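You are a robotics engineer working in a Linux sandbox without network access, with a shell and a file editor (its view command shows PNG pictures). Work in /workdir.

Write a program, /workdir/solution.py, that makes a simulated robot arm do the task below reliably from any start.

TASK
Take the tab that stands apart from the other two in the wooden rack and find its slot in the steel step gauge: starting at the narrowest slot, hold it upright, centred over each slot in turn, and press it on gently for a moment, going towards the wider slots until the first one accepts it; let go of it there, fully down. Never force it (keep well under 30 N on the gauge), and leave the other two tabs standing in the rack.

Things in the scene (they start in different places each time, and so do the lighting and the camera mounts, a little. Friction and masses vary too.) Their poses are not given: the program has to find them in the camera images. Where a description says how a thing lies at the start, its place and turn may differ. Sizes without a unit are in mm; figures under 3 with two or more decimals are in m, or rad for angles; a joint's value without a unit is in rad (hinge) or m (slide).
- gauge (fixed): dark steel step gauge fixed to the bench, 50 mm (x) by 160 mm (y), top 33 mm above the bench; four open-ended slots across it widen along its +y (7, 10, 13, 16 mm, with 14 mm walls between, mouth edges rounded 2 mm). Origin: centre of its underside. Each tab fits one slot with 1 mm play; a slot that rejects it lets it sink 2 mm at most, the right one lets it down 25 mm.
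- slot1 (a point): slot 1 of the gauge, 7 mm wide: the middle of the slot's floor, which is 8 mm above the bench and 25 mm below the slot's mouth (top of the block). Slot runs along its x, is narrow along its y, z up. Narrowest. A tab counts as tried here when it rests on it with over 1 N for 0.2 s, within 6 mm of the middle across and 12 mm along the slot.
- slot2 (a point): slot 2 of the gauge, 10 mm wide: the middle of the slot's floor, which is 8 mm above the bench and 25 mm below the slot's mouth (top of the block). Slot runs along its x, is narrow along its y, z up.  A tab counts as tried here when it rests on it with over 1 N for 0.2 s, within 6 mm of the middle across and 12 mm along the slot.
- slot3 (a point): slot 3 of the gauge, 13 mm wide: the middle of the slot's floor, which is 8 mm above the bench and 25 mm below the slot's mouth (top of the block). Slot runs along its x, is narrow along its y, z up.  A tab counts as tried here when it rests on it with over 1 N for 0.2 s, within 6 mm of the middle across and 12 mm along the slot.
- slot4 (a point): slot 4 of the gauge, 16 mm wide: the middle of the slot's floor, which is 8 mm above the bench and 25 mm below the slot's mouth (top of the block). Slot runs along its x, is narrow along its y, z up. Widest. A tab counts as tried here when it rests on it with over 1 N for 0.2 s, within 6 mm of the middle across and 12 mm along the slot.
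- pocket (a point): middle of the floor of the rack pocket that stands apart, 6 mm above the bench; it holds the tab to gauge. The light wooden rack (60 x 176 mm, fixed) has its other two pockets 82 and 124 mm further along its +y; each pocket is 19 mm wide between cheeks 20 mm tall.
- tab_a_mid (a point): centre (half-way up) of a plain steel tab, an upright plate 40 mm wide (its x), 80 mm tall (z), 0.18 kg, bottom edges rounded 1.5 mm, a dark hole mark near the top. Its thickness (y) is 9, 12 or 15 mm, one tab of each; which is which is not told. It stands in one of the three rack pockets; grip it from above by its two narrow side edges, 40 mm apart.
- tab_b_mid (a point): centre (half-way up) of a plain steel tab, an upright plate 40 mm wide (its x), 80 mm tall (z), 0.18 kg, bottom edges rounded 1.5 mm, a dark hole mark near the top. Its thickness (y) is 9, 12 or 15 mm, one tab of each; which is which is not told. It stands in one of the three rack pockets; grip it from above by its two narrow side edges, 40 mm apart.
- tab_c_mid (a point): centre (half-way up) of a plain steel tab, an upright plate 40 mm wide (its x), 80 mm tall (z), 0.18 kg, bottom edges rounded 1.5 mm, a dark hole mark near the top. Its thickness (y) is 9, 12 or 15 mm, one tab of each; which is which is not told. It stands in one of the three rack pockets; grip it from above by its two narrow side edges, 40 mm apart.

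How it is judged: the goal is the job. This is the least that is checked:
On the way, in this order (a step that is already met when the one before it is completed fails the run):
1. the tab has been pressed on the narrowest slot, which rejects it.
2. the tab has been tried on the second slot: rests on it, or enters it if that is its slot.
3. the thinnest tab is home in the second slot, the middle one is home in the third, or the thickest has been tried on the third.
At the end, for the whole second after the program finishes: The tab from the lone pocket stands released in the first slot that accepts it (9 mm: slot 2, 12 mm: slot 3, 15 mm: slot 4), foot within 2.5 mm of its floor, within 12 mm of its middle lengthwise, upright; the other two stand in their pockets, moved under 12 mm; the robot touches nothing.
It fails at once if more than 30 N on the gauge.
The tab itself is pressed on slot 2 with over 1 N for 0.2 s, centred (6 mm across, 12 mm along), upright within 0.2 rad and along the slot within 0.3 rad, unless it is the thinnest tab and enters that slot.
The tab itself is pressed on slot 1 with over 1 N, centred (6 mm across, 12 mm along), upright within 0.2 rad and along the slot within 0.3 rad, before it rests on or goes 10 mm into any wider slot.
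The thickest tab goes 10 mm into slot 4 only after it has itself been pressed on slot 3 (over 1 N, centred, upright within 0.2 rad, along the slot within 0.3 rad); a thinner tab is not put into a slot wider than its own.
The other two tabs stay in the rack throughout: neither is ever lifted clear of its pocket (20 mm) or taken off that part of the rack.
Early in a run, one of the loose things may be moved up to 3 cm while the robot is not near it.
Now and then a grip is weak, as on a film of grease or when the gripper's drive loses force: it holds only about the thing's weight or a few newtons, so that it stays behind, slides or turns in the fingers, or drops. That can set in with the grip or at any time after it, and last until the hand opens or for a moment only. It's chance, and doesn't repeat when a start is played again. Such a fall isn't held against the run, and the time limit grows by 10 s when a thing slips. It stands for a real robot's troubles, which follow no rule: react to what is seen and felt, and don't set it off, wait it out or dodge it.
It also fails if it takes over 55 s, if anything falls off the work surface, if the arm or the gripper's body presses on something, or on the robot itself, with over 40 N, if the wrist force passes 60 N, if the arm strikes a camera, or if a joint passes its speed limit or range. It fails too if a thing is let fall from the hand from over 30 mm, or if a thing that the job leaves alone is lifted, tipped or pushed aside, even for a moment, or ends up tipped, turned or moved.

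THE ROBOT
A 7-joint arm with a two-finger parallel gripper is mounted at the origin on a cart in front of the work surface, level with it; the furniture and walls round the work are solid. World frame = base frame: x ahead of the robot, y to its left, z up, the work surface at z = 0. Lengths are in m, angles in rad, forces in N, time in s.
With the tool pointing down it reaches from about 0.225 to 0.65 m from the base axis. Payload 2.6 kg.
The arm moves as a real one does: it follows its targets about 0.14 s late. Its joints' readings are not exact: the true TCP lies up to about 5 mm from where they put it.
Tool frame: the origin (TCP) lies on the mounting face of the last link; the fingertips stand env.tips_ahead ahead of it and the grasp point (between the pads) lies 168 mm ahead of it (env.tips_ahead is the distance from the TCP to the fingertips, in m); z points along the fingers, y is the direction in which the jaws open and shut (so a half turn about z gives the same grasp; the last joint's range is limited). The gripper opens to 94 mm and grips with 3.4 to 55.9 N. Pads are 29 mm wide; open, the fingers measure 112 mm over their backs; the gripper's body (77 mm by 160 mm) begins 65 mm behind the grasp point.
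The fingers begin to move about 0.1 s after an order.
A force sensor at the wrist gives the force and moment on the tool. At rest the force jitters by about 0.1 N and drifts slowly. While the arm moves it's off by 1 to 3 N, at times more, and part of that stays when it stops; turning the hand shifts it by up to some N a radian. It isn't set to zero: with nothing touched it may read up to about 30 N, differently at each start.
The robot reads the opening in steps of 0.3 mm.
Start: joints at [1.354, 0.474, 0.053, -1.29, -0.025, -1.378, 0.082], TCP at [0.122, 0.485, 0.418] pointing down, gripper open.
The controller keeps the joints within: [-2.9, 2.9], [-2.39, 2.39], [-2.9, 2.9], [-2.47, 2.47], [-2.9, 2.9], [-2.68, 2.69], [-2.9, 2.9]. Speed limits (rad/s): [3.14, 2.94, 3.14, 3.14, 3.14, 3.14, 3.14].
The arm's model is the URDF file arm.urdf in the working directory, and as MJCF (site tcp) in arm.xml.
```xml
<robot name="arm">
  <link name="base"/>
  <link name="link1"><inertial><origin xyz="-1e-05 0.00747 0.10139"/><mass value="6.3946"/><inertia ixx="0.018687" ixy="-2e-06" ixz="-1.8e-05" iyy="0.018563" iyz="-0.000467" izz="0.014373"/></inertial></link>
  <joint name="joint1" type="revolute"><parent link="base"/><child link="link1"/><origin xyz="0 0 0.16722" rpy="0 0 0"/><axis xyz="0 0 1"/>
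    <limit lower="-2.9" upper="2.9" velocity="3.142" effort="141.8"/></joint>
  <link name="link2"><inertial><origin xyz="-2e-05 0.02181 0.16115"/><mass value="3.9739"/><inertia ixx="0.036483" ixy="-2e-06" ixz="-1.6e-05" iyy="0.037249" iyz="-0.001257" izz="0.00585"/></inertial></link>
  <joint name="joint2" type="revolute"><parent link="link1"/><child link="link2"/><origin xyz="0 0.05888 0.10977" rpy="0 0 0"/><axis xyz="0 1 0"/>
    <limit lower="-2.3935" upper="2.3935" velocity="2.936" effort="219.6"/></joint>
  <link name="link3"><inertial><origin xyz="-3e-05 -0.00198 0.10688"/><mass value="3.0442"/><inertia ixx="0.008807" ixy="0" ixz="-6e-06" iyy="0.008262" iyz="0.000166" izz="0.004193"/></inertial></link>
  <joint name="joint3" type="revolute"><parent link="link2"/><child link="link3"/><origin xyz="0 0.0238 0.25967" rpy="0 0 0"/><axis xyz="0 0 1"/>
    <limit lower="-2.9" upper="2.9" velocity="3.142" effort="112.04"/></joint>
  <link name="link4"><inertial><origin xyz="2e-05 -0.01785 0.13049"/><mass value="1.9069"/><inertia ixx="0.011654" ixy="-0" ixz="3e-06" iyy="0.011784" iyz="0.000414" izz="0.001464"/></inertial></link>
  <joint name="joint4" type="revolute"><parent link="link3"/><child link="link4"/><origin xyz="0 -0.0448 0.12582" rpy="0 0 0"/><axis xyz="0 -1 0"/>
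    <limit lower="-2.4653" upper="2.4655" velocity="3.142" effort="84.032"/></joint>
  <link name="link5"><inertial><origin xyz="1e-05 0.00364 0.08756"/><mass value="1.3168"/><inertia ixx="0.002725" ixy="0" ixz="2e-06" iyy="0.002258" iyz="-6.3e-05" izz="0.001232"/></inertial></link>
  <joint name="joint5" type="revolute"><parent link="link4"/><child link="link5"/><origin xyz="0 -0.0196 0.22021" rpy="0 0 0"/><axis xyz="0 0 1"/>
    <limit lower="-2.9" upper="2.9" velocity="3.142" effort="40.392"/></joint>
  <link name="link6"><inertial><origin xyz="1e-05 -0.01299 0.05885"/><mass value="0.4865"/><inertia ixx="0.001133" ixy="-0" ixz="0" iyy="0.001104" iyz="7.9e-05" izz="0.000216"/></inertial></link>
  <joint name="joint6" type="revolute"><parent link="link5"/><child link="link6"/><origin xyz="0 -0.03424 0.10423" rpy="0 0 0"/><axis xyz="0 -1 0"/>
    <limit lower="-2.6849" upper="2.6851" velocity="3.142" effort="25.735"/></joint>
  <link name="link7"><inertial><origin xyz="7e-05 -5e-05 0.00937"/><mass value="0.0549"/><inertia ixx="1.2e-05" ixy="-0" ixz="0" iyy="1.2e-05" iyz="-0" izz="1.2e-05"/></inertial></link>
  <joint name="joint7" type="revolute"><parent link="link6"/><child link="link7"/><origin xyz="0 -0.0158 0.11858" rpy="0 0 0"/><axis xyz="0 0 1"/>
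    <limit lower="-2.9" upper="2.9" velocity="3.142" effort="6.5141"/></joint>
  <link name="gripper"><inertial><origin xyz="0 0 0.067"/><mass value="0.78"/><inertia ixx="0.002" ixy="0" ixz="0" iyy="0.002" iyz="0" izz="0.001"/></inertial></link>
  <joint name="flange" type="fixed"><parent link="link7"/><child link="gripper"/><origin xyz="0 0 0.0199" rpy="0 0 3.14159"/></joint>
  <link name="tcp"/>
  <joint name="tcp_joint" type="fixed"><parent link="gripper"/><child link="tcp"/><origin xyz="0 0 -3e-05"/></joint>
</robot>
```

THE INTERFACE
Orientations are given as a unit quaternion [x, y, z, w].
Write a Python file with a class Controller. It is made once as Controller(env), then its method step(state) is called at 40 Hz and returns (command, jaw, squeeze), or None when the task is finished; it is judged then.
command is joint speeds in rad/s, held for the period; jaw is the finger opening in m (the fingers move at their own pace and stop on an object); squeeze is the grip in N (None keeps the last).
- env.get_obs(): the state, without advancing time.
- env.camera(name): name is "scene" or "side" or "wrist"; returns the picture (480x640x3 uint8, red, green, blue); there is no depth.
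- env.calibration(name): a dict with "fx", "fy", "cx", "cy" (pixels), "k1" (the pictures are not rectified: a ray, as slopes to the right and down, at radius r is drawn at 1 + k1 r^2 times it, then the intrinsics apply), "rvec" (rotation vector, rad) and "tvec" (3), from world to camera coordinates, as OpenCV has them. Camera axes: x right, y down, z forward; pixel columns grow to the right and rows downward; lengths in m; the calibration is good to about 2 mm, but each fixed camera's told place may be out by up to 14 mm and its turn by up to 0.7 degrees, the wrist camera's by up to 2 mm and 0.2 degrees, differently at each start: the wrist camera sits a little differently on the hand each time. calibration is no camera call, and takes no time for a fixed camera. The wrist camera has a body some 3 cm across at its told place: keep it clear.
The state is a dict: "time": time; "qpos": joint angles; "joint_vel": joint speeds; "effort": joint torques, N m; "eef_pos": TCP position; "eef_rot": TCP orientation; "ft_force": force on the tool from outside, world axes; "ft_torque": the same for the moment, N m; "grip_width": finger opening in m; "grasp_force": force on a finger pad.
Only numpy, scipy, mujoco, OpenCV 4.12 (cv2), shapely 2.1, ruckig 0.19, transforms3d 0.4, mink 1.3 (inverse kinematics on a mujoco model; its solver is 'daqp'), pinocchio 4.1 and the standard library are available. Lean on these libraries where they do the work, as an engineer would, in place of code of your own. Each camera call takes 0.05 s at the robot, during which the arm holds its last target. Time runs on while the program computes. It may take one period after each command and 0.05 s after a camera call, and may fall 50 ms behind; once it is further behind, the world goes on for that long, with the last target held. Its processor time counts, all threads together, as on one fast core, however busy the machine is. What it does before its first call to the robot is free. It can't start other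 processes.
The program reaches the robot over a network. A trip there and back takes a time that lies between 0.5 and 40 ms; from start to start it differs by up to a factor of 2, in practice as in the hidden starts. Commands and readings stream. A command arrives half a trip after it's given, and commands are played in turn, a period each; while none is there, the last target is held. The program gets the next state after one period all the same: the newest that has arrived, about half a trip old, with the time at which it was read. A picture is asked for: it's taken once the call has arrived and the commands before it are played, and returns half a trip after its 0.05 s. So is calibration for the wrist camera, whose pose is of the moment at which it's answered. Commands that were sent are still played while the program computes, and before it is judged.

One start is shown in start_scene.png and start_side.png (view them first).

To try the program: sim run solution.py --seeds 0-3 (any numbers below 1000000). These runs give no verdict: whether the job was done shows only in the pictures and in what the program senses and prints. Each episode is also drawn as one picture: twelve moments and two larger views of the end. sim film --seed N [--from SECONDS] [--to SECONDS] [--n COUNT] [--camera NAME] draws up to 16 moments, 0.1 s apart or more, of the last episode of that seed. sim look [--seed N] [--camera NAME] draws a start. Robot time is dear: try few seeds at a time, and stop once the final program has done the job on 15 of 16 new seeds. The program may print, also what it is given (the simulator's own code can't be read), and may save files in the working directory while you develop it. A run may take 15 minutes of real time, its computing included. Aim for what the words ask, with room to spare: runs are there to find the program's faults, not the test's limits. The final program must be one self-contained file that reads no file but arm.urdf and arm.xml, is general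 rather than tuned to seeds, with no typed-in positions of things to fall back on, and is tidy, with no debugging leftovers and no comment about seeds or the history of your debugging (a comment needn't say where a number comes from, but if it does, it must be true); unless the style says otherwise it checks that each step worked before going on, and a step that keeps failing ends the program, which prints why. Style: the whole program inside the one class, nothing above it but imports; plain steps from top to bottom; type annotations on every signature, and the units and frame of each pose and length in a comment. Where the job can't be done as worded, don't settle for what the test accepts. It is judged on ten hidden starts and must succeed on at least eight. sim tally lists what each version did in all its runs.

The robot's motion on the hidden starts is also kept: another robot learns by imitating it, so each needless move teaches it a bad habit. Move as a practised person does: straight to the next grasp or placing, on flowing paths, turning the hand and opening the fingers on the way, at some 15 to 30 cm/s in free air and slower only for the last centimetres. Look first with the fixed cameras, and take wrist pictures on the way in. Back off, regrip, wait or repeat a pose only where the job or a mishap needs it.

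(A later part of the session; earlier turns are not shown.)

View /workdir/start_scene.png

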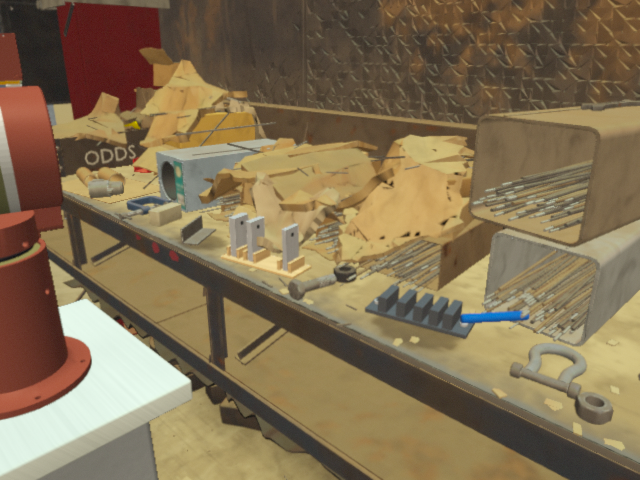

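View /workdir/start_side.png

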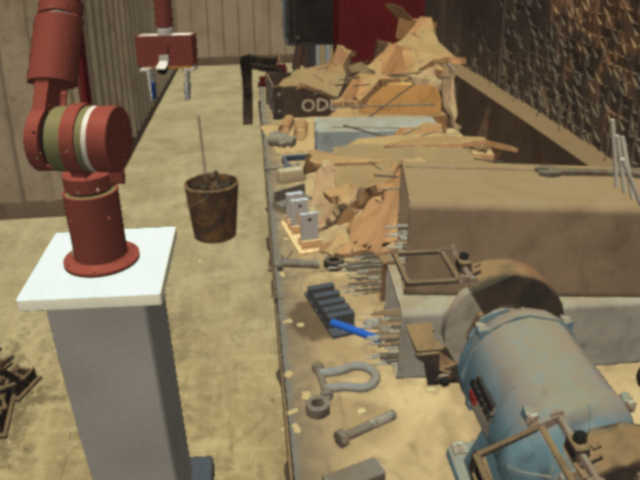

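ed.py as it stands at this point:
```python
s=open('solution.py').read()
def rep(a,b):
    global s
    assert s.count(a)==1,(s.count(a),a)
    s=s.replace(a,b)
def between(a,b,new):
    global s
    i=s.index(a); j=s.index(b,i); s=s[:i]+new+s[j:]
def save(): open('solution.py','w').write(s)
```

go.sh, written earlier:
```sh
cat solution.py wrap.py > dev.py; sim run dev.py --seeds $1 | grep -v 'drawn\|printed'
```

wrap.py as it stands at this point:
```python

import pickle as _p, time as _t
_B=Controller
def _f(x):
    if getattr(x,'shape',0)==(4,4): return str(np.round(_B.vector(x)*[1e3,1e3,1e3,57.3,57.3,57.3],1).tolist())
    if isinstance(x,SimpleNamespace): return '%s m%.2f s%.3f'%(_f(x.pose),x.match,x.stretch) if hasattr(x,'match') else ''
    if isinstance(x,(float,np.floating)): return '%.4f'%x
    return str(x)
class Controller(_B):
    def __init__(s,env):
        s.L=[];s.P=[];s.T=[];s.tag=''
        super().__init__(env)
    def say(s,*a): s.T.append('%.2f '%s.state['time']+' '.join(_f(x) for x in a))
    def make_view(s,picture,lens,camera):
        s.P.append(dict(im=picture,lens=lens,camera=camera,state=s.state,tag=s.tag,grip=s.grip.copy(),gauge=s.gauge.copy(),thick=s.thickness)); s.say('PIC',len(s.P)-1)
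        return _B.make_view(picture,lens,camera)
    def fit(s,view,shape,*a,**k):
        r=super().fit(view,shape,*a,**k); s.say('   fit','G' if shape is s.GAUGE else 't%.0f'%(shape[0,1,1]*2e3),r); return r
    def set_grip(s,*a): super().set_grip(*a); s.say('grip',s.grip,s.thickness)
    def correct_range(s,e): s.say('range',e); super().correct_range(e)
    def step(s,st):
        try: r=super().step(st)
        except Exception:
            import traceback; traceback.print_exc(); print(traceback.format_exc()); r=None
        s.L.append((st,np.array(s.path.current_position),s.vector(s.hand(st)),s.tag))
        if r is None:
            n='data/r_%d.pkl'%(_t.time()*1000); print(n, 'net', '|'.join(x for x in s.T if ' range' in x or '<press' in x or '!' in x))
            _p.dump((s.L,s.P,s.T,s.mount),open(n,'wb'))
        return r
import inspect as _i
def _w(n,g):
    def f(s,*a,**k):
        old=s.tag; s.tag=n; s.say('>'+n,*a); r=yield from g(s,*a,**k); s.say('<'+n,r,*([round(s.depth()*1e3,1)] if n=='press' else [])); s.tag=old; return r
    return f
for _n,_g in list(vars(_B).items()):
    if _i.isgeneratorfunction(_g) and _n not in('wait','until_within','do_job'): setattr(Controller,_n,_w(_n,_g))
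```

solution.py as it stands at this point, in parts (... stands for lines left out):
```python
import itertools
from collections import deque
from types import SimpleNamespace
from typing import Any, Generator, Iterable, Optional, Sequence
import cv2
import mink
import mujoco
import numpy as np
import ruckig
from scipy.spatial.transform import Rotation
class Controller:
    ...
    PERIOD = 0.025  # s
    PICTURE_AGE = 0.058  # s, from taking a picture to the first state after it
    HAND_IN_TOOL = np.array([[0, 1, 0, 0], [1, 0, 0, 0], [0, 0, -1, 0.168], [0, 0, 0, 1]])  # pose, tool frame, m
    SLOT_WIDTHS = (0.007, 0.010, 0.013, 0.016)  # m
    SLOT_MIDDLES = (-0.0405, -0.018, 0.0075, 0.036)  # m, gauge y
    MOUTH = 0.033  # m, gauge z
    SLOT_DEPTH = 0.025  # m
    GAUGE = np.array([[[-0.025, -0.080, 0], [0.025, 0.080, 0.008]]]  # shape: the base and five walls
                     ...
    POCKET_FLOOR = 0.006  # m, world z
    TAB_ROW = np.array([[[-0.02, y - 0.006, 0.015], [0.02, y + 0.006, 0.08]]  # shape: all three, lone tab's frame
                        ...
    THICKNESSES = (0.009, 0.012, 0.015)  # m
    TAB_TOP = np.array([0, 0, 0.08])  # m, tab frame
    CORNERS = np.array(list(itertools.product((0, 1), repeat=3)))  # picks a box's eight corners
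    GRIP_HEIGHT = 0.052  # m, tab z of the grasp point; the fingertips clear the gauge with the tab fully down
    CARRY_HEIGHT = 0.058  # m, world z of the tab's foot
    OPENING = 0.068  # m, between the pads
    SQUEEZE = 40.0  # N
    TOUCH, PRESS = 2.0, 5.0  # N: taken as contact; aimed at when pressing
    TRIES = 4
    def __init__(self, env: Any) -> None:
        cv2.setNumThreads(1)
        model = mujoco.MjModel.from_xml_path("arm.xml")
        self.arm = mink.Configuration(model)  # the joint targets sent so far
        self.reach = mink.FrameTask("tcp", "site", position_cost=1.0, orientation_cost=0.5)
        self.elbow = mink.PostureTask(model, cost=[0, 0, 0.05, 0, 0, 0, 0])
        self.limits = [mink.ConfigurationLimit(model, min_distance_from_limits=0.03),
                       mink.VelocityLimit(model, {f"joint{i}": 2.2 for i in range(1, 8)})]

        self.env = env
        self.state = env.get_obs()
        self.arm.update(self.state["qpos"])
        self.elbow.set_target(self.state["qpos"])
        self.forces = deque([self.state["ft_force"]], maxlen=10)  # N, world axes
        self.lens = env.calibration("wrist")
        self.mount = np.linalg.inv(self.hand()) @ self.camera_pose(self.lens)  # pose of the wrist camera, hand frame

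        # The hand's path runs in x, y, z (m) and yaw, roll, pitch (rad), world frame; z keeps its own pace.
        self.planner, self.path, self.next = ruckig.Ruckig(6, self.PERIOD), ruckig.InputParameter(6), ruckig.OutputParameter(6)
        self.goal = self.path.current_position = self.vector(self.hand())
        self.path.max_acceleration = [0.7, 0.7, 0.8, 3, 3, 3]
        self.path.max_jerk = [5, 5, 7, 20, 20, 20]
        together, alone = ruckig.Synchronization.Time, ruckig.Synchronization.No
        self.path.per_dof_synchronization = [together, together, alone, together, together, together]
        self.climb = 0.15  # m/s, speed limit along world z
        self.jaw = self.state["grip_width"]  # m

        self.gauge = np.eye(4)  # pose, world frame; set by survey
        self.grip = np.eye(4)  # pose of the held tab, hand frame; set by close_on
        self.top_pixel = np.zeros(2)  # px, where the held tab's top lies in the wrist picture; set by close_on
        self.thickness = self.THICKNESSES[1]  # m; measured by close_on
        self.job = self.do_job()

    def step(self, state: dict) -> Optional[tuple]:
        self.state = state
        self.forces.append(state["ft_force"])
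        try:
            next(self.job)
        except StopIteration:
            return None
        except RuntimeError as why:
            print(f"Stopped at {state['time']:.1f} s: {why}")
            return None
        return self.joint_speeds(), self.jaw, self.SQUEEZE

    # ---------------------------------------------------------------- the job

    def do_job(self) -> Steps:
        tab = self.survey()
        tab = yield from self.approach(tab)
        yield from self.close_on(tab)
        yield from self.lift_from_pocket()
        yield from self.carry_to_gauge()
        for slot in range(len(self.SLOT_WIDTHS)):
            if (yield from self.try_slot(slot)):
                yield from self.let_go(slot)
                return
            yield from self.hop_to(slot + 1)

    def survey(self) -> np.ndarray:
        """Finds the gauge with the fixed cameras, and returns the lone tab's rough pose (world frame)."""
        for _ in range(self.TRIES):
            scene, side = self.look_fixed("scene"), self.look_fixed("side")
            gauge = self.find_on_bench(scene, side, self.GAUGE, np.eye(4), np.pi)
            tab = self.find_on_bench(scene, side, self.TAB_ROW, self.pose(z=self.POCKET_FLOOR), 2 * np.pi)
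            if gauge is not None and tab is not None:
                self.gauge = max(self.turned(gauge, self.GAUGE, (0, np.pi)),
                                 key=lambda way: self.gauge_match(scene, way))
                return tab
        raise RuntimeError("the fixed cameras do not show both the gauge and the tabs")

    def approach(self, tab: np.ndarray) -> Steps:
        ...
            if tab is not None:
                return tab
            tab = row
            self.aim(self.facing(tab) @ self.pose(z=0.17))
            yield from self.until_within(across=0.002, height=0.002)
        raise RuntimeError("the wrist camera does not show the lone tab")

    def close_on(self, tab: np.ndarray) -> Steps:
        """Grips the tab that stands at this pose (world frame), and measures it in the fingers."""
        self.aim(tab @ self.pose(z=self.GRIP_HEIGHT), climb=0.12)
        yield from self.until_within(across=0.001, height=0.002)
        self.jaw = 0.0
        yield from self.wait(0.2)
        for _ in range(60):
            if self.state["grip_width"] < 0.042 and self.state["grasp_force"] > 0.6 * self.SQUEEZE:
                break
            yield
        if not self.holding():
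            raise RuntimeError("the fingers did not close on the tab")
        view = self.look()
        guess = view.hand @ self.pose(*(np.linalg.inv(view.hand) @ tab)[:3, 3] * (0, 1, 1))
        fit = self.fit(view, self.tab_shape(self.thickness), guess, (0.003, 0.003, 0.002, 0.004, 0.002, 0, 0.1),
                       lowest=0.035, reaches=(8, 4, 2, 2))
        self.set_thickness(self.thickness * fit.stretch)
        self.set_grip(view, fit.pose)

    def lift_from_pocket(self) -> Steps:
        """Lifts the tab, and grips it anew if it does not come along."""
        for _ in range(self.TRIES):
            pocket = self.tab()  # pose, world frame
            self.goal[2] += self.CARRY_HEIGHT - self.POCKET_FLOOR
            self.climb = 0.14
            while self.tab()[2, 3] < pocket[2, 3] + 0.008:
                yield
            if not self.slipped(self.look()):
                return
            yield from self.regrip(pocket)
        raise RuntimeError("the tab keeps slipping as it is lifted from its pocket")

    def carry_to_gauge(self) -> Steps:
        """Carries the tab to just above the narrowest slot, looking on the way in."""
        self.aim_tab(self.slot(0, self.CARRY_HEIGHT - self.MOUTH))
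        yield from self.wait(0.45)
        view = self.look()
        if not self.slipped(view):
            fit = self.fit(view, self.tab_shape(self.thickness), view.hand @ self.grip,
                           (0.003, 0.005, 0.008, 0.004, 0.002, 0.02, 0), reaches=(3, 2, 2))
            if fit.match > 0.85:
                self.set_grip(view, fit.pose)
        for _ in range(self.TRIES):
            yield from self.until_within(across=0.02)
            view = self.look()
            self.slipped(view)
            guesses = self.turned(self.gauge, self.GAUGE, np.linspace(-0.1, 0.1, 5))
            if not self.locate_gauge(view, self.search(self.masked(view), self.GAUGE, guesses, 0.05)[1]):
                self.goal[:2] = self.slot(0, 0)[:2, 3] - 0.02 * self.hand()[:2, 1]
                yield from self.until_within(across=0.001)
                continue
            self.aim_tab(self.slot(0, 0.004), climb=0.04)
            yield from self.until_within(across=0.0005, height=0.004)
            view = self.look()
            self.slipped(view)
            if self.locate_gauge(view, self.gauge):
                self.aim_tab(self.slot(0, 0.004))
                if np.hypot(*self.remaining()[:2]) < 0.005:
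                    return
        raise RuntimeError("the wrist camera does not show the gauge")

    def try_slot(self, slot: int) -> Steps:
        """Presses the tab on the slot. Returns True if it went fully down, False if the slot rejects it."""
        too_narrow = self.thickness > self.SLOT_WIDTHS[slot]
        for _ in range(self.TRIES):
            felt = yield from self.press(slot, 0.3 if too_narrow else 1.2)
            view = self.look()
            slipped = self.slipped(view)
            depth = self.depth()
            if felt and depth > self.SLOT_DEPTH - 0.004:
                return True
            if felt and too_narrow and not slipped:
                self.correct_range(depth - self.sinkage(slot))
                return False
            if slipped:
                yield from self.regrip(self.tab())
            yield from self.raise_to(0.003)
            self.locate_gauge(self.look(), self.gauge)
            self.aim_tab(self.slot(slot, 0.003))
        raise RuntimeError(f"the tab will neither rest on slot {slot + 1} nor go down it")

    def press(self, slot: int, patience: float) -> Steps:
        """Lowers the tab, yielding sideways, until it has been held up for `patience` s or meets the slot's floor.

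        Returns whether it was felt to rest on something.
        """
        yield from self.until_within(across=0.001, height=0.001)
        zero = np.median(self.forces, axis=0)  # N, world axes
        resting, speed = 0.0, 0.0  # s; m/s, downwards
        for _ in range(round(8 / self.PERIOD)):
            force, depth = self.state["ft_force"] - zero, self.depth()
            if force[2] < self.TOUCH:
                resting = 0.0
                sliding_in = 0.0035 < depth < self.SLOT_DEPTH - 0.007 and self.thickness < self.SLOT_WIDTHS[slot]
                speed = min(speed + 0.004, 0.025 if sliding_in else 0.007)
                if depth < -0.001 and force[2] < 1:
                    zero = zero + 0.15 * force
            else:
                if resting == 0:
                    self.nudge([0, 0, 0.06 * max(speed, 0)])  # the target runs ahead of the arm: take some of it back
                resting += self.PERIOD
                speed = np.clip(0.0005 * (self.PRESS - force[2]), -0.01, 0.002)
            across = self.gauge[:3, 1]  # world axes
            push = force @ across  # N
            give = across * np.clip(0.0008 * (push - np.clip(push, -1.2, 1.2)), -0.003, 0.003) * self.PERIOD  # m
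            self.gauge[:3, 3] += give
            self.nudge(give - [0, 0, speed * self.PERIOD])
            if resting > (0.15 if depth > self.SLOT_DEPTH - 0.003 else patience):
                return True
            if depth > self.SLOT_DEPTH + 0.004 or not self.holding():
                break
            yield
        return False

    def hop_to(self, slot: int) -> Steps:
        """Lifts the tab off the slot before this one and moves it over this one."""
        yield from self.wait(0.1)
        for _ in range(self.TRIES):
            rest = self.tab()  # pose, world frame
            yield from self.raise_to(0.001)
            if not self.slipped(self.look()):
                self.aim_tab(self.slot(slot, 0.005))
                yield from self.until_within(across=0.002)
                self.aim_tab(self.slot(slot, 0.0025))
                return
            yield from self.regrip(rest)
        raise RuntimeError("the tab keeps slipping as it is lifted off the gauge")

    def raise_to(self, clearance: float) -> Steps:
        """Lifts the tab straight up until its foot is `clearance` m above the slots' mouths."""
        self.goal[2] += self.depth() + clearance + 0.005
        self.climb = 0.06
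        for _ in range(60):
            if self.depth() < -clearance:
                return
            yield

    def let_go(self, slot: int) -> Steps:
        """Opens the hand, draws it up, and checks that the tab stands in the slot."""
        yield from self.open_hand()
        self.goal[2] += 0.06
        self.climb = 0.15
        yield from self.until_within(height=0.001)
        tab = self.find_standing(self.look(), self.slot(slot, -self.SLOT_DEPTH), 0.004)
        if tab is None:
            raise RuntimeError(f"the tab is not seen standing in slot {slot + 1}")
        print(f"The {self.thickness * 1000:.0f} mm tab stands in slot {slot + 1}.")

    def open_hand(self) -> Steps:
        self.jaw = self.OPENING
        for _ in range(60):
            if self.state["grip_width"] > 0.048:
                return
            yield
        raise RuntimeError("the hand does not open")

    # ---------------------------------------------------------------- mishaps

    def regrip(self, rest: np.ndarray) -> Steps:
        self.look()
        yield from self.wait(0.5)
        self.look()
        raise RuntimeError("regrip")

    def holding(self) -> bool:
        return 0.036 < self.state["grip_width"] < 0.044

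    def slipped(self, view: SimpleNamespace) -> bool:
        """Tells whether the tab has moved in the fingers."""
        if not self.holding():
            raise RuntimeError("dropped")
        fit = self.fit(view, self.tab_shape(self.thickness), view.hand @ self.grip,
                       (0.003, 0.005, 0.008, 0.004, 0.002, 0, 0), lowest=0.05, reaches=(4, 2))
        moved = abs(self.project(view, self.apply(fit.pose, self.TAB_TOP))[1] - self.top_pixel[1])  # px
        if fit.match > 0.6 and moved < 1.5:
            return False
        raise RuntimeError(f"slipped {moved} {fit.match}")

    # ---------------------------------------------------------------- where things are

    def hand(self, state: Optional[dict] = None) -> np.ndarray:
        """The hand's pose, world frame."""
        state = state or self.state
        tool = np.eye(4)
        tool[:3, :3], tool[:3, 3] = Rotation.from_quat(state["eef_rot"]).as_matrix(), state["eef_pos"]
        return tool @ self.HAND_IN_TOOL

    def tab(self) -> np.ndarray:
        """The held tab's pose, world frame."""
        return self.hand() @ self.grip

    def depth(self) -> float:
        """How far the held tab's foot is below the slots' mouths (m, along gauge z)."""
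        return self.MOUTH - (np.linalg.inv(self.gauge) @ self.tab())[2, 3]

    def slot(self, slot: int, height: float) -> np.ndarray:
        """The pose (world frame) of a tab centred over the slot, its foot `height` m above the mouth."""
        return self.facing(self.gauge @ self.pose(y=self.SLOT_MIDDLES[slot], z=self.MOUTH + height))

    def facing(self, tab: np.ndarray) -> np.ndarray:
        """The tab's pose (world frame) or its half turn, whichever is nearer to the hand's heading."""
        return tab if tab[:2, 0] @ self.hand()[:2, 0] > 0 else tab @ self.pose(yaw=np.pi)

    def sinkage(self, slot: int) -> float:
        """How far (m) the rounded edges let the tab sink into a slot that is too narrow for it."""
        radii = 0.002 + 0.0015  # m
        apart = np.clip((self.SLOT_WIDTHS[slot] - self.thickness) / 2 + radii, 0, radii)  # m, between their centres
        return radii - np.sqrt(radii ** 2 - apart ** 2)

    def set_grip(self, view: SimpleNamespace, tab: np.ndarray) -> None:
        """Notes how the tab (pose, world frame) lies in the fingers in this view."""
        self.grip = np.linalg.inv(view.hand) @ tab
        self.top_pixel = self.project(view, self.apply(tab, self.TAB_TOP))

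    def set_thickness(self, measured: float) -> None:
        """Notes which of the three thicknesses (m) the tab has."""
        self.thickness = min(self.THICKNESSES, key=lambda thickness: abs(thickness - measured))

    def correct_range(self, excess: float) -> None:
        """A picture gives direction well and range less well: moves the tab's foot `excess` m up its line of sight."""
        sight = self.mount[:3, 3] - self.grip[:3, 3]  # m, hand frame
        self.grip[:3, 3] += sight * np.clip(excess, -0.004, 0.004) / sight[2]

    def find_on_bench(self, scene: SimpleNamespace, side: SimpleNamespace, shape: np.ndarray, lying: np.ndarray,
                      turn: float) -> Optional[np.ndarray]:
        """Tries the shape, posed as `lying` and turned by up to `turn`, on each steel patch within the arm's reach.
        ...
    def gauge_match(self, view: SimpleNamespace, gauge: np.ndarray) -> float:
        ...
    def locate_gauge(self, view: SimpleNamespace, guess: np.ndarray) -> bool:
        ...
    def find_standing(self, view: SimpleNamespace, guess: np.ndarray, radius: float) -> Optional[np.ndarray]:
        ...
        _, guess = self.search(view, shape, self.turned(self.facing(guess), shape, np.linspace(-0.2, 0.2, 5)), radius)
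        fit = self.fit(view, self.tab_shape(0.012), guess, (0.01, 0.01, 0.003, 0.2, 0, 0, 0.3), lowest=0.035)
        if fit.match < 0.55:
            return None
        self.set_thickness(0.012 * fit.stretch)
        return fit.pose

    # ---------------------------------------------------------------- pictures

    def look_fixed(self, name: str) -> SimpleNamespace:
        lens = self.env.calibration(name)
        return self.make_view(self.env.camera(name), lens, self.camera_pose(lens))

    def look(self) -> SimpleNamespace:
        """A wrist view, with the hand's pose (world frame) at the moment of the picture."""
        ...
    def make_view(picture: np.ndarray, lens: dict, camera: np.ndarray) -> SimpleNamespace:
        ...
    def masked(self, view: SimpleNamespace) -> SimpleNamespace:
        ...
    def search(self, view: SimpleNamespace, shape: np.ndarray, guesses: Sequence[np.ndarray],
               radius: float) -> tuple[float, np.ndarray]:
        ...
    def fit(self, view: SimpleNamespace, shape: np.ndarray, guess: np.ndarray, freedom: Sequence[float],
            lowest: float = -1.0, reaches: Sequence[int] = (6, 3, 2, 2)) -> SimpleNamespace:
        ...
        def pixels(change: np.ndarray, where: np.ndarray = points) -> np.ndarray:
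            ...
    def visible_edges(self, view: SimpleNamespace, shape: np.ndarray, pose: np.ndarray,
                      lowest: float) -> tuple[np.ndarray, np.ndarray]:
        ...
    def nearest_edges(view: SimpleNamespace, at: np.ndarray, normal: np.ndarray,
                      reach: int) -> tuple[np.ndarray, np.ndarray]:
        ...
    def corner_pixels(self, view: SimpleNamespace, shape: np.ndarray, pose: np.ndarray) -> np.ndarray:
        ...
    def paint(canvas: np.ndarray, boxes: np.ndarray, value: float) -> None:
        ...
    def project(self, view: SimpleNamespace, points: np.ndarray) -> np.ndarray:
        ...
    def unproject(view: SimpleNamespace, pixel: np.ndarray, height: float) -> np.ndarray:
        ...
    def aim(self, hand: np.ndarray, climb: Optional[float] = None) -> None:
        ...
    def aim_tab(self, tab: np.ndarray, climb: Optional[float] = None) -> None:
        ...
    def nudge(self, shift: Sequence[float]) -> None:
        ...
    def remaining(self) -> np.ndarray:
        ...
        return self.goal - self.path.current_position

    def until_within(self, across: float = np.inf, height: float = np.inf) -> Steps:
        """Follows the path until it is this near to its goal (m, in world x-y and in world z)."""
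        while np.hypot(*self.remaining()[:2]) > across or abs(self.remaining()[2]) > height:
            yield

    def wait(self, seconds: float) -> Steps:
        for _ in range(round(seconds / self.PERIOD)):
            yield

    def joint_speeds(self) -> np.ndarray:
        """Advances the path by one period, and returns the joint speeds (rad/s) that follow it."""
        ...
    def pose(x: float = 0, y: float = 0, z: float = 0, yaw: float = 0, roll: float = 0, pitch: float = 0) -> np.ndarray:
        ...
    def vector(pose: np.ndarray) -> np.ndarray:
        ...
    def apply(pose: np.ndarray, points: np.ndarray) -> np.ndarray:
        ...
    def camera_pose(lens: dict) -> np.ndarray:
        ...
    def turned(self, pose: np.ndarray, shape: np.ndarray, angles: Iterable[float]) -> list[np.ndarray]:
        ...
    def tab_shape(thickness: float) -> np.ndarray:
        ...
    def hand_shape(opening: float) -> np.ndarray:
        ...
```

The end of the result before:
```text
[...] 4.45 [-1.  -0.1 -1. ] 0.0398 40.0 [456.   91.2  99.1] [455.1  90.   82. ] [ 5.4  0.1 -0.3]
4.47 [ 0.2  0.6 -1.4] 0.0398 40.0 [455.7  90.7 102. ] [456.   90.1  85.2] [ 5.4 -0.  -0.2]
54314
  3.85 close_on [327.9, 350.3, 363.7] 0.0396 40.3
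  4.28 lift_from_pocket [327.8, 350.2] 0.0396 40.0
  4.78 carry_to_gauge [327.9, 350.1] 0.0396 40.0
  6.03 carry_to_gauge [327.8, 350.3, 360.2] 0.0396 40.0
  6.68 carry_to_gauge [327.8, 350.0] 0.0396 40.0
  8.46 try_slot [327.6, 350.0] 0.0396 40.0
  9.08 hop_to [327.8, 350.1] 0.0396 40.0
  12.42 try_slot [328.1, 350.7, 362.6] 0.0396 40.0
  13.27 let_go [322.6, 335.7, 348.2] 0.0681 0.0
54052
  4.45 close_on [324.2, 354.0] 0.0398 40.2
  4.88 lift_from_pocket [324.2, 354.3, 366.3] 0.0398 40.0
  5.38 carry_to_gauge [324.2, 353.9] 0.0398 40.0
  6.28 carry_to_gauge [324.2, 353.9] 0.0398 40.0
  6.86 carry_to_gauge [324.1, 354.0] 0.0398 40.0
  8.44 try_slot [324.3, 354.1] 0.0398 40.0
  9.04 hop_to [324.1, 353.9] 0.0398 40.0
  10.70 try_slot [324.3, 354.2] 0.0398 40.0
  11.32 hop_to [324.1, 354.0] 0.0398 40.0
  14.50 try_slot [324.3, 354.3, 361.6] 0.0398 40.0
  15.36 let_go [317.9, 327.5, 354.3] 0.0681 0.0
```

```bash
cd /workdir; python3 - <<'E'
from ed import *
rep('''        self.top_pixel = np.zeros(2)  # px, where the held tab's top lies in the wrist picture; set by close_on
''','''        self.seen = np.eye(4)  # the same pose as the tab's top alone shows it, for telling slips; set by close_on
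        self.gripping = False
        self.zero = self.state["ft_force"]  # N, world axes: the reading with the tab hanging free
''')
rep('''            next(self.job)
''','''            if self.gripping and state["grip_width"] < 0.034:
                self.job.throw(LookupError("the tab has left the fingers"))
            else:
                next(self.job)
''')
between("    def do_job(","    def survey(",'''    def do_job(self) -> Steps:
        tab = self.survey()
        tab = yield from self.approach(tab)
        slot = 0
        for _ in range(self.TRIES):
            try:
                yield from self.close_on(tab)
                yield from self.lift(0.008, climb=0.09)
                yield from self.carry_to(slot)
                while not (yield from self.try_slot(slot)):
                    slot += 1
                    yield from self.hop_to(slot)
                yield from self.let_go(slot)
                return
            except LookupError as mishap:
                print(f"At {self.state['time']:.1f} s {mishap}; fetching it again.")
                tab = yield from self.recover()
        raise RuntimeError("the tab keeps getting lost")

''')
between("    def close_on(","    # ---------------------------------------------------------------- where",'''    def close_on(self, tab: np.ndarray) -> Steps:
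        """Grips the tab that stands at this pose (world frame), and measures it in the fingers."""
        self.aim(tab @ self.pose(z=self.GRIP_HEIGHT), climb=0.12)
        yield from self.until_within(across=0.001, height=0.002)
        yield from self.close_hand()
        view = self.look()
        guess = view.hand @ self.pose(*(np.linalg.inv(view.hand) @ tab)[:3, 3] * (0, 1, 1))  # centred by the jaws
        fit = self.fit(view, self.tab_shape(self.thickness), guess, (0.003, 0.003, 0.002, 0.004, 0.002, 0, 0.1),
                       lowest=0.035, reaches=(8, 4, 2, 2))
        if fit.match < 0.55:
            raise LookupError("the tab is not seen between the fingers")
        self.set_thickness(self.thickness * fit.stretch)
        self.grip = self.seen = np.linalg.inv(view.hand) @ fit.pose

    def lift(self, rise: float, climb: float) -> Steps:
        """Starts the tab upwards at `climb` m/s, and checks after `rise` m that it has come along."""
        for _ in range(self.TRIES):
            rest = self.tab()  # pose, world frame
            self.goal[2], self.climb = self.hand()[2, 3] + 3 * rise + 0.001, climb
            while self.tab()[2, 3] < rest[2, 3] + rise:
                yield
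            if self.track(self.look()) < 0.001 and self.state["grasp_force"] > self.SQUEEZE / 2:
                return
            yield from self.regrip(rest)
        raise RuntimeError("the tab keeps slipping as it is lifted")

    def carry_to(self, slot: int) -> Steps:
        """Carries the tab to just above the slot, looking on the way in."""
        self.goal[2] += self.CARRY_HEIGHT - (self.pose(*self.goal) @ self.grip)[2, 3]
        self.climb = 0.16
        while self.depth() > 0.012:  # with the arm's lag, the foot clears cheeks and walls before it moves across
            yield
        self.aim_tab(self.slot(slot, self.CARRY_HEIGHT - self.MOUTH))
        yield from self.wait(0.4)
        self.measure_grip(self.look())
        for _ in range(self.TRIES):
            self.aim_tab(self.slot(slot, self.CARRY_HEIGHT - self.MOUTH))
            yield from self.until_within(across=0.02)
            view = self.look()
            self.track(view)
            guesses = self.turned(self.gauge, self.GAUGE, np.linspace(-0.1, 0.1, 5))
            if not self.locate_gauge(view, self.search(self.masked(view), self.GAUGE, guesses, 0.05)[1]):
                self.gauge[:3, 3] -= 0.02 * self.hand()[:3, 1]  # the camera sees more of it from further on
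                yield from self.wait(0.2)
                continue
            self.aim_tab(self.slot(slot, 0.008), climb=0.04)
            yield from self.until_within(across=0.0005, height=0.002)
            view = self.look()
            self.track(view)
            if self.locate_gauge(view, self.gauge):
                self.aim_tab(self.slot(slot, 0.002))
                if np.hypot(*self.remaining()[:2]) < 0.005:
                    return
        raise RuntimeError("the wrist camera does not show the gauge")

    def try_slot(self, slot: int) -> Steps:
        """Presses the tab on the slot. Returns True if it went fully down, False if the slot rejects it.

        The tab's measured thickness tells a rejection from a tab that has merely caught on the mouth.
        """
        too_thick = self.thickness > self.SLOT_WIDTHS[slot]
        for _ in range(self.TRIES):
            yield from self.until_within(across=0.001, height=0.001)
            if self.depth() < 0:
                self.zero = np.median(self.forces, axis=0)
            felt = yield from self.press(self.slot(slot, 0), patience=0.3 if too_thick else 1.2)
            slip = self.track(self.look())
            if self.depth() > 0.004 and not too_thick:
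                felt = yield from self.press(self.slot(slot, -self.SLOT_DEPTH), patience=1.2)
                slip += self.track(self.look())
                if felt and self.depth() > self.SLOT_DEPTH - 0.003:
                    return True
            off = np.linalg.inv(self.slot(slot, 0)) @ self.tab()  # pose, from where it should be
            in_place = abs(off[1, 3]) < 0.003 and self.lean() < 0.05
            if too_thick and in_place and self.depth() > -0.002:
                self.correct_range(self.depth() - self.sinkage(slot))
                if felt:
                    if abs(self.grip[2, 3] + self.GRIP_HEIGHT) > 0.009 or self.vector(self.grip)[5] ** 2 > 0.06 ** 2:
                        yield from self.regrip(self.tab())
                    return False
            if slip > 0.001 or self.depth() > 0.004:
                yield from self.regrip(self.tab())
            if self.depth() < 0.004:
                yield from self.lift(0.003, climb=0.06)
                self.locate_gauge(self.look(), self.gauge)
                self.aim_tab(self.slot(slot, 0.003))
        raise RuntimeError(f"the tab will neither rest on slot {slot + 1} nor go down it")

    def press(self, rest: np.ndarray, patience: float) -> Steps:
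        """Lowers the tab gently towards the pose `rest` (world frame), yielding to sideways forces.

        Returns True once it has been held up for `patience` s (less on a slot's floor), or False if it passes
        `rest` by 5 mm without that.
        """
        resting, speed = 0.0, 0.0  # s; m/s, downwards
        for _ in range(round(8 / self.PERIOD)):
            force = self.state["ft_force"] - self.zero  # N, world axes
            gap = self.tab()[2, 3] - rest[2, 3]  # m
            if force[2] < self.TOUCH:
                resting, speed = 0.0, min(max(speed, 0) + 0.007, 0.025 if gap > 0.007 else 0.007)
                if gap > 0.001 and self.depth() < 0 and force[2] < 1:
                    self.zero = self.zero + 0.15 * force
            else:
                if resting == 0:
                    self.nudge([0, 0, 0.06 * speed])  # the target runs ahead of the arm: take some of that back
                resting, speed = resting + self.PERIOD, np.clip(0.0005 * (self.PRESS - force[2]), -0.01, 0.002)
            push = force @ rest[:3, 1]  # N, through the tab's thickness
            give = rest[:3, 1] * np.clip(0.0008 * (push - np.clip(push, -1.2, 1.2)), -0.003, 0.003) * self.PERIOD  # m
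            self.gauge[:3, 3] += give
            self.nudge(give - [0, 0, speed * self.PERIOD])
            if resting > (0.15 if self.depth() > self.SLOT_DEPTH - 0.003 else patience):
                return True
            if gap < -0.005:
                break
            yield
        return False

    def hop_to(self, slot: int) -> Steps:
        """Lifts the tab off the slot before this one and moves it over this one."""
        yield from self.lift(0.002, climb=0.06)
        self.aim_tab(self.slot(slot, 0.005))
        yield from self.until_within(across=0.002)
        self.aim_tab(self.slot(slot, 0.0025))

    def let_go(self, slot: int) -> Steps:
        """Opens the hand, draws it up, and checks that the tab stands in the slot."""
        tab = self.hand() @ self.seen  # pose, world frame
        yield from self.open_hand()
        self.goal[2] += 0.055
        self.climb = 0.15
        yield from self.until_within(height=0.001)
        yield from self.wait(0.15)
        if self.fit_standing(self.look(), tab) is None:
            raise LookupError(f"the tab is not seen in slot {slot + 1}")
        print(f"The {self.thickness * 1000:.0f} mm tab stands in slot {slot + 1}.")

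    def close_hand(self) -> Steps:
        """Closes the fingers on the tab's width, anew if they do not squeeze properly."""
        for _ in range(self.TRIES):
            self.jaw = 0.0
            for _ in range(round(0.8 / self.PERIOD)):
                yield
                if 0.037 < self.state["grip_width"] < 0.043 and self.state["grasp_force"] > 0.7 * self.SQUEEZE:
                    self.gripping = True
                    return
            if not 0.037 < self.state["grip_width"] < 0.043:
                raise LookupError("the fingers have missed the tab")
            yield from self.open_hand()
        raise RuntimeError("the fingers do not squeeze")

    def open_hand(self) -> Steps:
        self.jaw, self.gripping = self.OPENING, False
        for _ in range(round(1.5 / self.PERIOD)):
            if self.state["grip_width"] > 0.052:
                return
            yield
        raise RuntimeError("the hand does not open")

    # ---------------------------------------------------------------- mishaps

    def regrip(self, rest: np.ndarray) -> Steps:
        """Stands the slipping tab upright at the height of the pose `rest` (world frame), and grips it anew."""
        print(f"At {self.state['time']:.1f} s the tab has slipped; gripping it anew.")
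        yield from self.halt()
        for _ in range(self.TRIES):
            self.track(self.look())
            foot = self.tab()[:3, 3]  # m, world frame
            hanging = foot[2] > rest[2, 3] + 0.002
            if not hanging and self.lean() < 0.03:
                break
            self.aim_tab(self.pose(*(rest if hanging else self.tab())[:2, 3], foot[2], self.vector(rest)[3]), climb=0.05)
            yield from self.settle()
            if hanging:
                self.zero = np.median(self.forces, axis=0)
                yield from self.press(rest, patience=0.05)
                rest = self.pose(z=min(self.tab()[2, 3] - rest[2, 3], 0)) @ rest
        tab = self.pose(*self.vector(self.hand() @ self.seen)[:4])
        yield from self.open_hand()
        tab = self.fit_standing(self.look(), tab)
        if tab is None:
            raise LookupError("the tab does not stand where it was set down")
        yield from self.close_on(tab)

    def recover(self) -> Steps:
        yield from self.open_hand()
        yield from self.halt()
        self.look()
        self.goal[2] = 0.2
        yield from self.settle()
        self.look()
        self.look_fixed("scene")
        raise RuntimeError("recover")

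    def track(self, view: SimpleNamespace) -> float:
        """Follows the tab's sliding and turning in the fingers; returns how far (m) its foot has moved in them."""
        pads = self.pose(z=0.06)  # pose of the middle of the pads' contact, tab frame
        shape = self.tab_shape(self.thickness) - pads[:3, 3]

        def fit_from(slide: float, turn: float) -> SimpleNamespace:
            return self.fit(view, shape, view.hand @ self.seen @ pads @ self.pose(z=slide, pitch=turn),
                            (0.003, 0.0001, 0.005, 0.004, 0.002, 0.015, 0), lowest=-0.015, reaches=(5, 3, 2))

        fit = fit_from(0, 0)
        if fit.match < 0.8:
            for turns in ((0,), (-0.3, -0.15, 0.15, 0.3)):
                best = max((fit_from(slide, turn) for slide in np.arange(-0.036, 0.025, 0.006) for turn in turns),
                           key=lambda f: f.match)
                fit = best if best.match > fit.match + 0.05 else fit
                if fit.match > 0.7:
                    break
        if fit.match < 0.55:
            raise LookupError("the tab is not seen between the fingers")
        seen = np.linalg.inv(view.hand) @ fit.pose @ np.linalg.inv(pads)
        rows = self.project(view, self.apply(view.hand, np.array([self.apply(p, self.TAB_TOP) for p in (seen, self.seen)])))
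        if abs(rows[0, 1] - rows[1, 1]) < 0.7 and abs(seen[2, 3] - self.seen[2, 3]) < 0.0015:
            return 0.0
        moved = np.linalg.norm((seen - self.seen)[1:3, 3])
        self.grip, self.seen = seen @ np.linalg.inv(self.seen) @ self.grip, seen
        return moved

''')
between("    def set_grip(","    def set_thickness(",'''    def lean(self) -> float:
        """How far (rad) the held tab is from upright."""
        return np.arccos(min(self.tab()[2, 2], 1))

    def measure_grip(self, view: SimpleNamespace) -> None:
        """Refines the tab's pose in the fingers from a view that shows its foot against the bench."""
        self.track(view)
        fit = self.fit(view, self.tab_shape(self.thickness), view.hand @ self.grip,
                       (0.003, 0.005, 0.008, 0.004, 0.002, 0.02, 0), reaches=(3, 2, 2))
        if fit.match > 0.9:
            self.grip = self.seen = np.linalg.inv(view.hand) @ fit.pose

''')
rep('''    # ---------------------------------------------------------------- pictures
''','''    def fit_standing(self, view: SimpleNamespace, guess: np.ndarray) -> Optional[np.ndarray]:
        """The pose (world frame) of the measured tab, if the wrist view shows it standing close to the guess."""
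        fit = self.fit(view, self.tab_shape(self.thickness), guess, (0.005, 0.005, 0.005, 0.1, 0, 0, 0), lowest=0.045,
                       reaches=(8, 4, 2, 2))
        return fit.pose if fit.match > 0.6 else None

    # ---------------------------------------------------------------- pictures
''')
rep('''    def wait(self, seconds''','''    def settle(self) -> Steps:
        """Follows the path to its goal, and lets the arm catch up."""
        while np.abs(self.remaining()).max() > 1e-4:
            yield
        yield from self.wait(0.25)

    def halt(self) -> Steps:
        """Brings the hand to rest where its path is about to be."""
        self.goal = self.path.current_position + 0.15 * np.array(self.path.current_velocity)
        yield from self.settle()

    def wait(self, seconds''')
save()
s=open('wrap.py').read()
s=s.replace("    def set_grip(s,*a): super().set_grip(*a); s.say('grip',s.grip,s.thickness)\n","""    def track(s,v):
        r=super().track(v); s.say('!track' if r else 'track',r,s.grip,round(s.state['grasp_force'],1)); return r
""").replace("'wait','until_within','do_job'","'wait','until_within','do_job','settle'").replace("print(n, 'net',","print(n, 'minGF %.1f'%min([l[0]['grasp_force'] for l in s.L if l[4]]+[99]),").replace("s.hand(st)),s.tag)","s.hand(st)),s.tag,s.gripping)")
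open('wrap.py','w').write(s)
E
mv data/r_* old/; sh go.sh 6-13
```

```text
seed 6: ran (21.28 s, 0.47 s of it while the program computed)
  peaks (forces smoothed over 0.04 s; joint_speed as a share of its limit): {'wrist_N': 8.8, 'joint_speed': 0.33}
    At 8.3 s the tab has slipped; gripping it anew.
    The 15 mm tab stands in slot 4.
    data/r_1799216312043.pkl minGF 40.0 7.81 <press True 2.7000|7.87 range 0.0027|8.34 !track 0.0012 [-0.0, 0.3, -50.2, -0.1, 0.0, 0.2] 40.0000|10.29 <press True 1.2000|12.91 <press True 1.5000|12.96 range 0.0013|14.94 <press True 0.7000|14.99 !track 0.0016 [0.1, 0.9, -48.9, 0.0, 0.0, 1.5] 40.0000|14.99 range -0.0000|17.32 <press False 5.1000|18.90 <press True 26.0000|18.95 !track 0.0004 [0.4, 1.2, -48.7, 0.1, -0.0, 1.9] 40.0000
seed 7: ran (16.37 s, 0.47 s of it while the program computed)
  peaks (forces smoothed over 0.04 s; joint_speed as a share of its limit): {'wrist_N': 9.42, 'joint_speed': 0.27}
    The 12 mm tab stands in slot 3.
    data/r_1799216306986.pkl minGF 40.0 7.92 <press True 1.6000|7.97 range 0.0014|8.53 !track 0.0006 [-1.3, 0.4, -49.4, 0.1, -0.0, -0.2] 40.0000|10.12 <press True 1.6000|10.18 range 0.0006|12.56 <press False 5.0000|14.03 <press True 24.9000
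seed 8: ran (15.49 s, 0.22 s of it while the program computed)
  peaks (forces smoothed over 0.04 s; joint_speed as a share of its limit): {'wrist_N': 8.17, 'joint_speed': 0.32}
    At 8.7 s the tab has slipped; gripping it anew.
    At 11.0 s the tab does not stand where it was set down; fetching it again.
    Stopped at 14.1 s: recover
    data/r_1799216308430.pkl minGF 40.0 8.14 <press True 3.0000|8.20 range 0.0029|8.70 !track 0.0017 [-1.3, 0.9, -49.3, -0.3, -0.0, 0.7] 40.0000|10.72 <press True 1.8000
seed 9: ran (18.77 s, 0.37 s of it while the program computed)
  peaks (forces smoothed over 0.04 s; joint_speed as a share of its limit): {'wrist_N': 4.22, 'joint_speed': 0.34}
    The 15 mm tab stands in slot 4.
    data/r_1799216310994.pkl minGF 40.0 8.22 <press True 2.3000|8.27 range 0.0024|10.28 <press True 0.4000|10.32 range 0.0003|12.50 <press True 1.6000|12.56 range 0.0005|13.06 !track 0.0009 [0.8, 1.3, -45.8, -0.1, -0.1, -0.6] 40.0000|14.91 <press False 5.1000|16.43 <press True 25.5000|16.49 !track 0.0010 [0.9, 2.2, -45.5, -0.1, -0.1, 0.3] 40.0000
seed 10: ran (15.97 s, 0.25 s of it while the program computed)
  peaks (forces smoothed over 0.04 s; joint_speed as a share of its limit): {'wrist_N': 4.52, 'joint_speed': 0.31}
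    At 9.0 s the tab has slipped; gripping it anew.
    At 11.5 s the tab does not stand where it was set down; fetching it again.
    Stopped at 14.6 s: recover
    data/r_1799216328096.pkl minGF 40.0 8.46 <press True 3.7000|8.52 range 0.0036|9.04 !track 0.0027 [-1.9, 1.8, -51.5, -0.1, 0.0, 2.0] 40.0000|11.20 <press True 2.7000
seed 11: ran (20.9 s, 0.36 s of it while the program computed)
  peaks (forces smoothed over 0.04 s; joint_speed as a share of its limit): {'wrist_N': 8.02, 'joint_speed': 0.27}
    At 8.9 s the tab has slipped; gripping it anew.
    At 14.3 s the tab has slipped; gripping it anew.
    At 17.4 s the fingers have missed the tab; fetching it again.
    Stopped at 19.5 s: recover
    data/r_1799216337517.pkl minGF 40.0 8.32 <press True 2.0000|8.38 range 0.0020|8.91 !track 0.0015 [0.2, -0.3, -53.1, -0.1, -0.0, 0.7] 40.0000|10.93 <press True 1.4000|13.70 <press True 1.4000|13.75 range 0.0013|14.33 !track 0.0014 [0.2, -1.0, -50.1, -0.2, -0.1, 0.9] 40.0000|16.06 <press True 1.4000
seed 12: ran (16.47 s, 0.38 s of it while the program computed)
  peaks (forces smoothed over 0.04 s; joint_speed as a share of its limit): {'wrist_N': 8.29, 'joint_speed': 0.28}
    The 12 mm tab stands in slot 3.
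    data/r_1799216332061.pkl minGF 40.0 7.95 <press True 2.0000|8.00 range 0.0019|8.56 !track 0.0009 [-0.8, -1.6, -51.4, -0.3, -0.0, 0.3] 40.0000|10.28 <press True 2.2000|10.33 range 0.0011|12.67 <press False 5.1000|14.14 <press True 24.9000
seed 13: ran (24.92 s, 0.57 s of it while the program computed)
  peaks (forces smoothed over 0.04 s; joint_speed as a share of its limit): {'wrist_N': 8.92, 'joint_speed': 0.3}
    At 8.9 s the tab has slipped; gripping it anew.
    At 14.2 s the tab has slipped; gripping it anew.
    The 15 mm tab stands in slot 4.
    data/r_1799216343863.pkl minGF 40.0 8.35 <press True 2.4000|8.40 range 0.0024|8.90 !track 0.0013 [0.7, 1.1, -49.3, -0.1, -0.0, 0.6] 40.0000|10.90 <press True 1.3000|13.69 <press True 1.7000|13.74 range 0.0016|14.24 !track 0.0015 [-0.0, -1.1, -50.0, -0.3, -0.0, 0.9] 40.0000|16.00 <press True 1.4000|18.68 <press True 0.4000|18.73 range -0.0006|21.09 <press False 5.1000|22.59 <press True 25.2000
8 run
```

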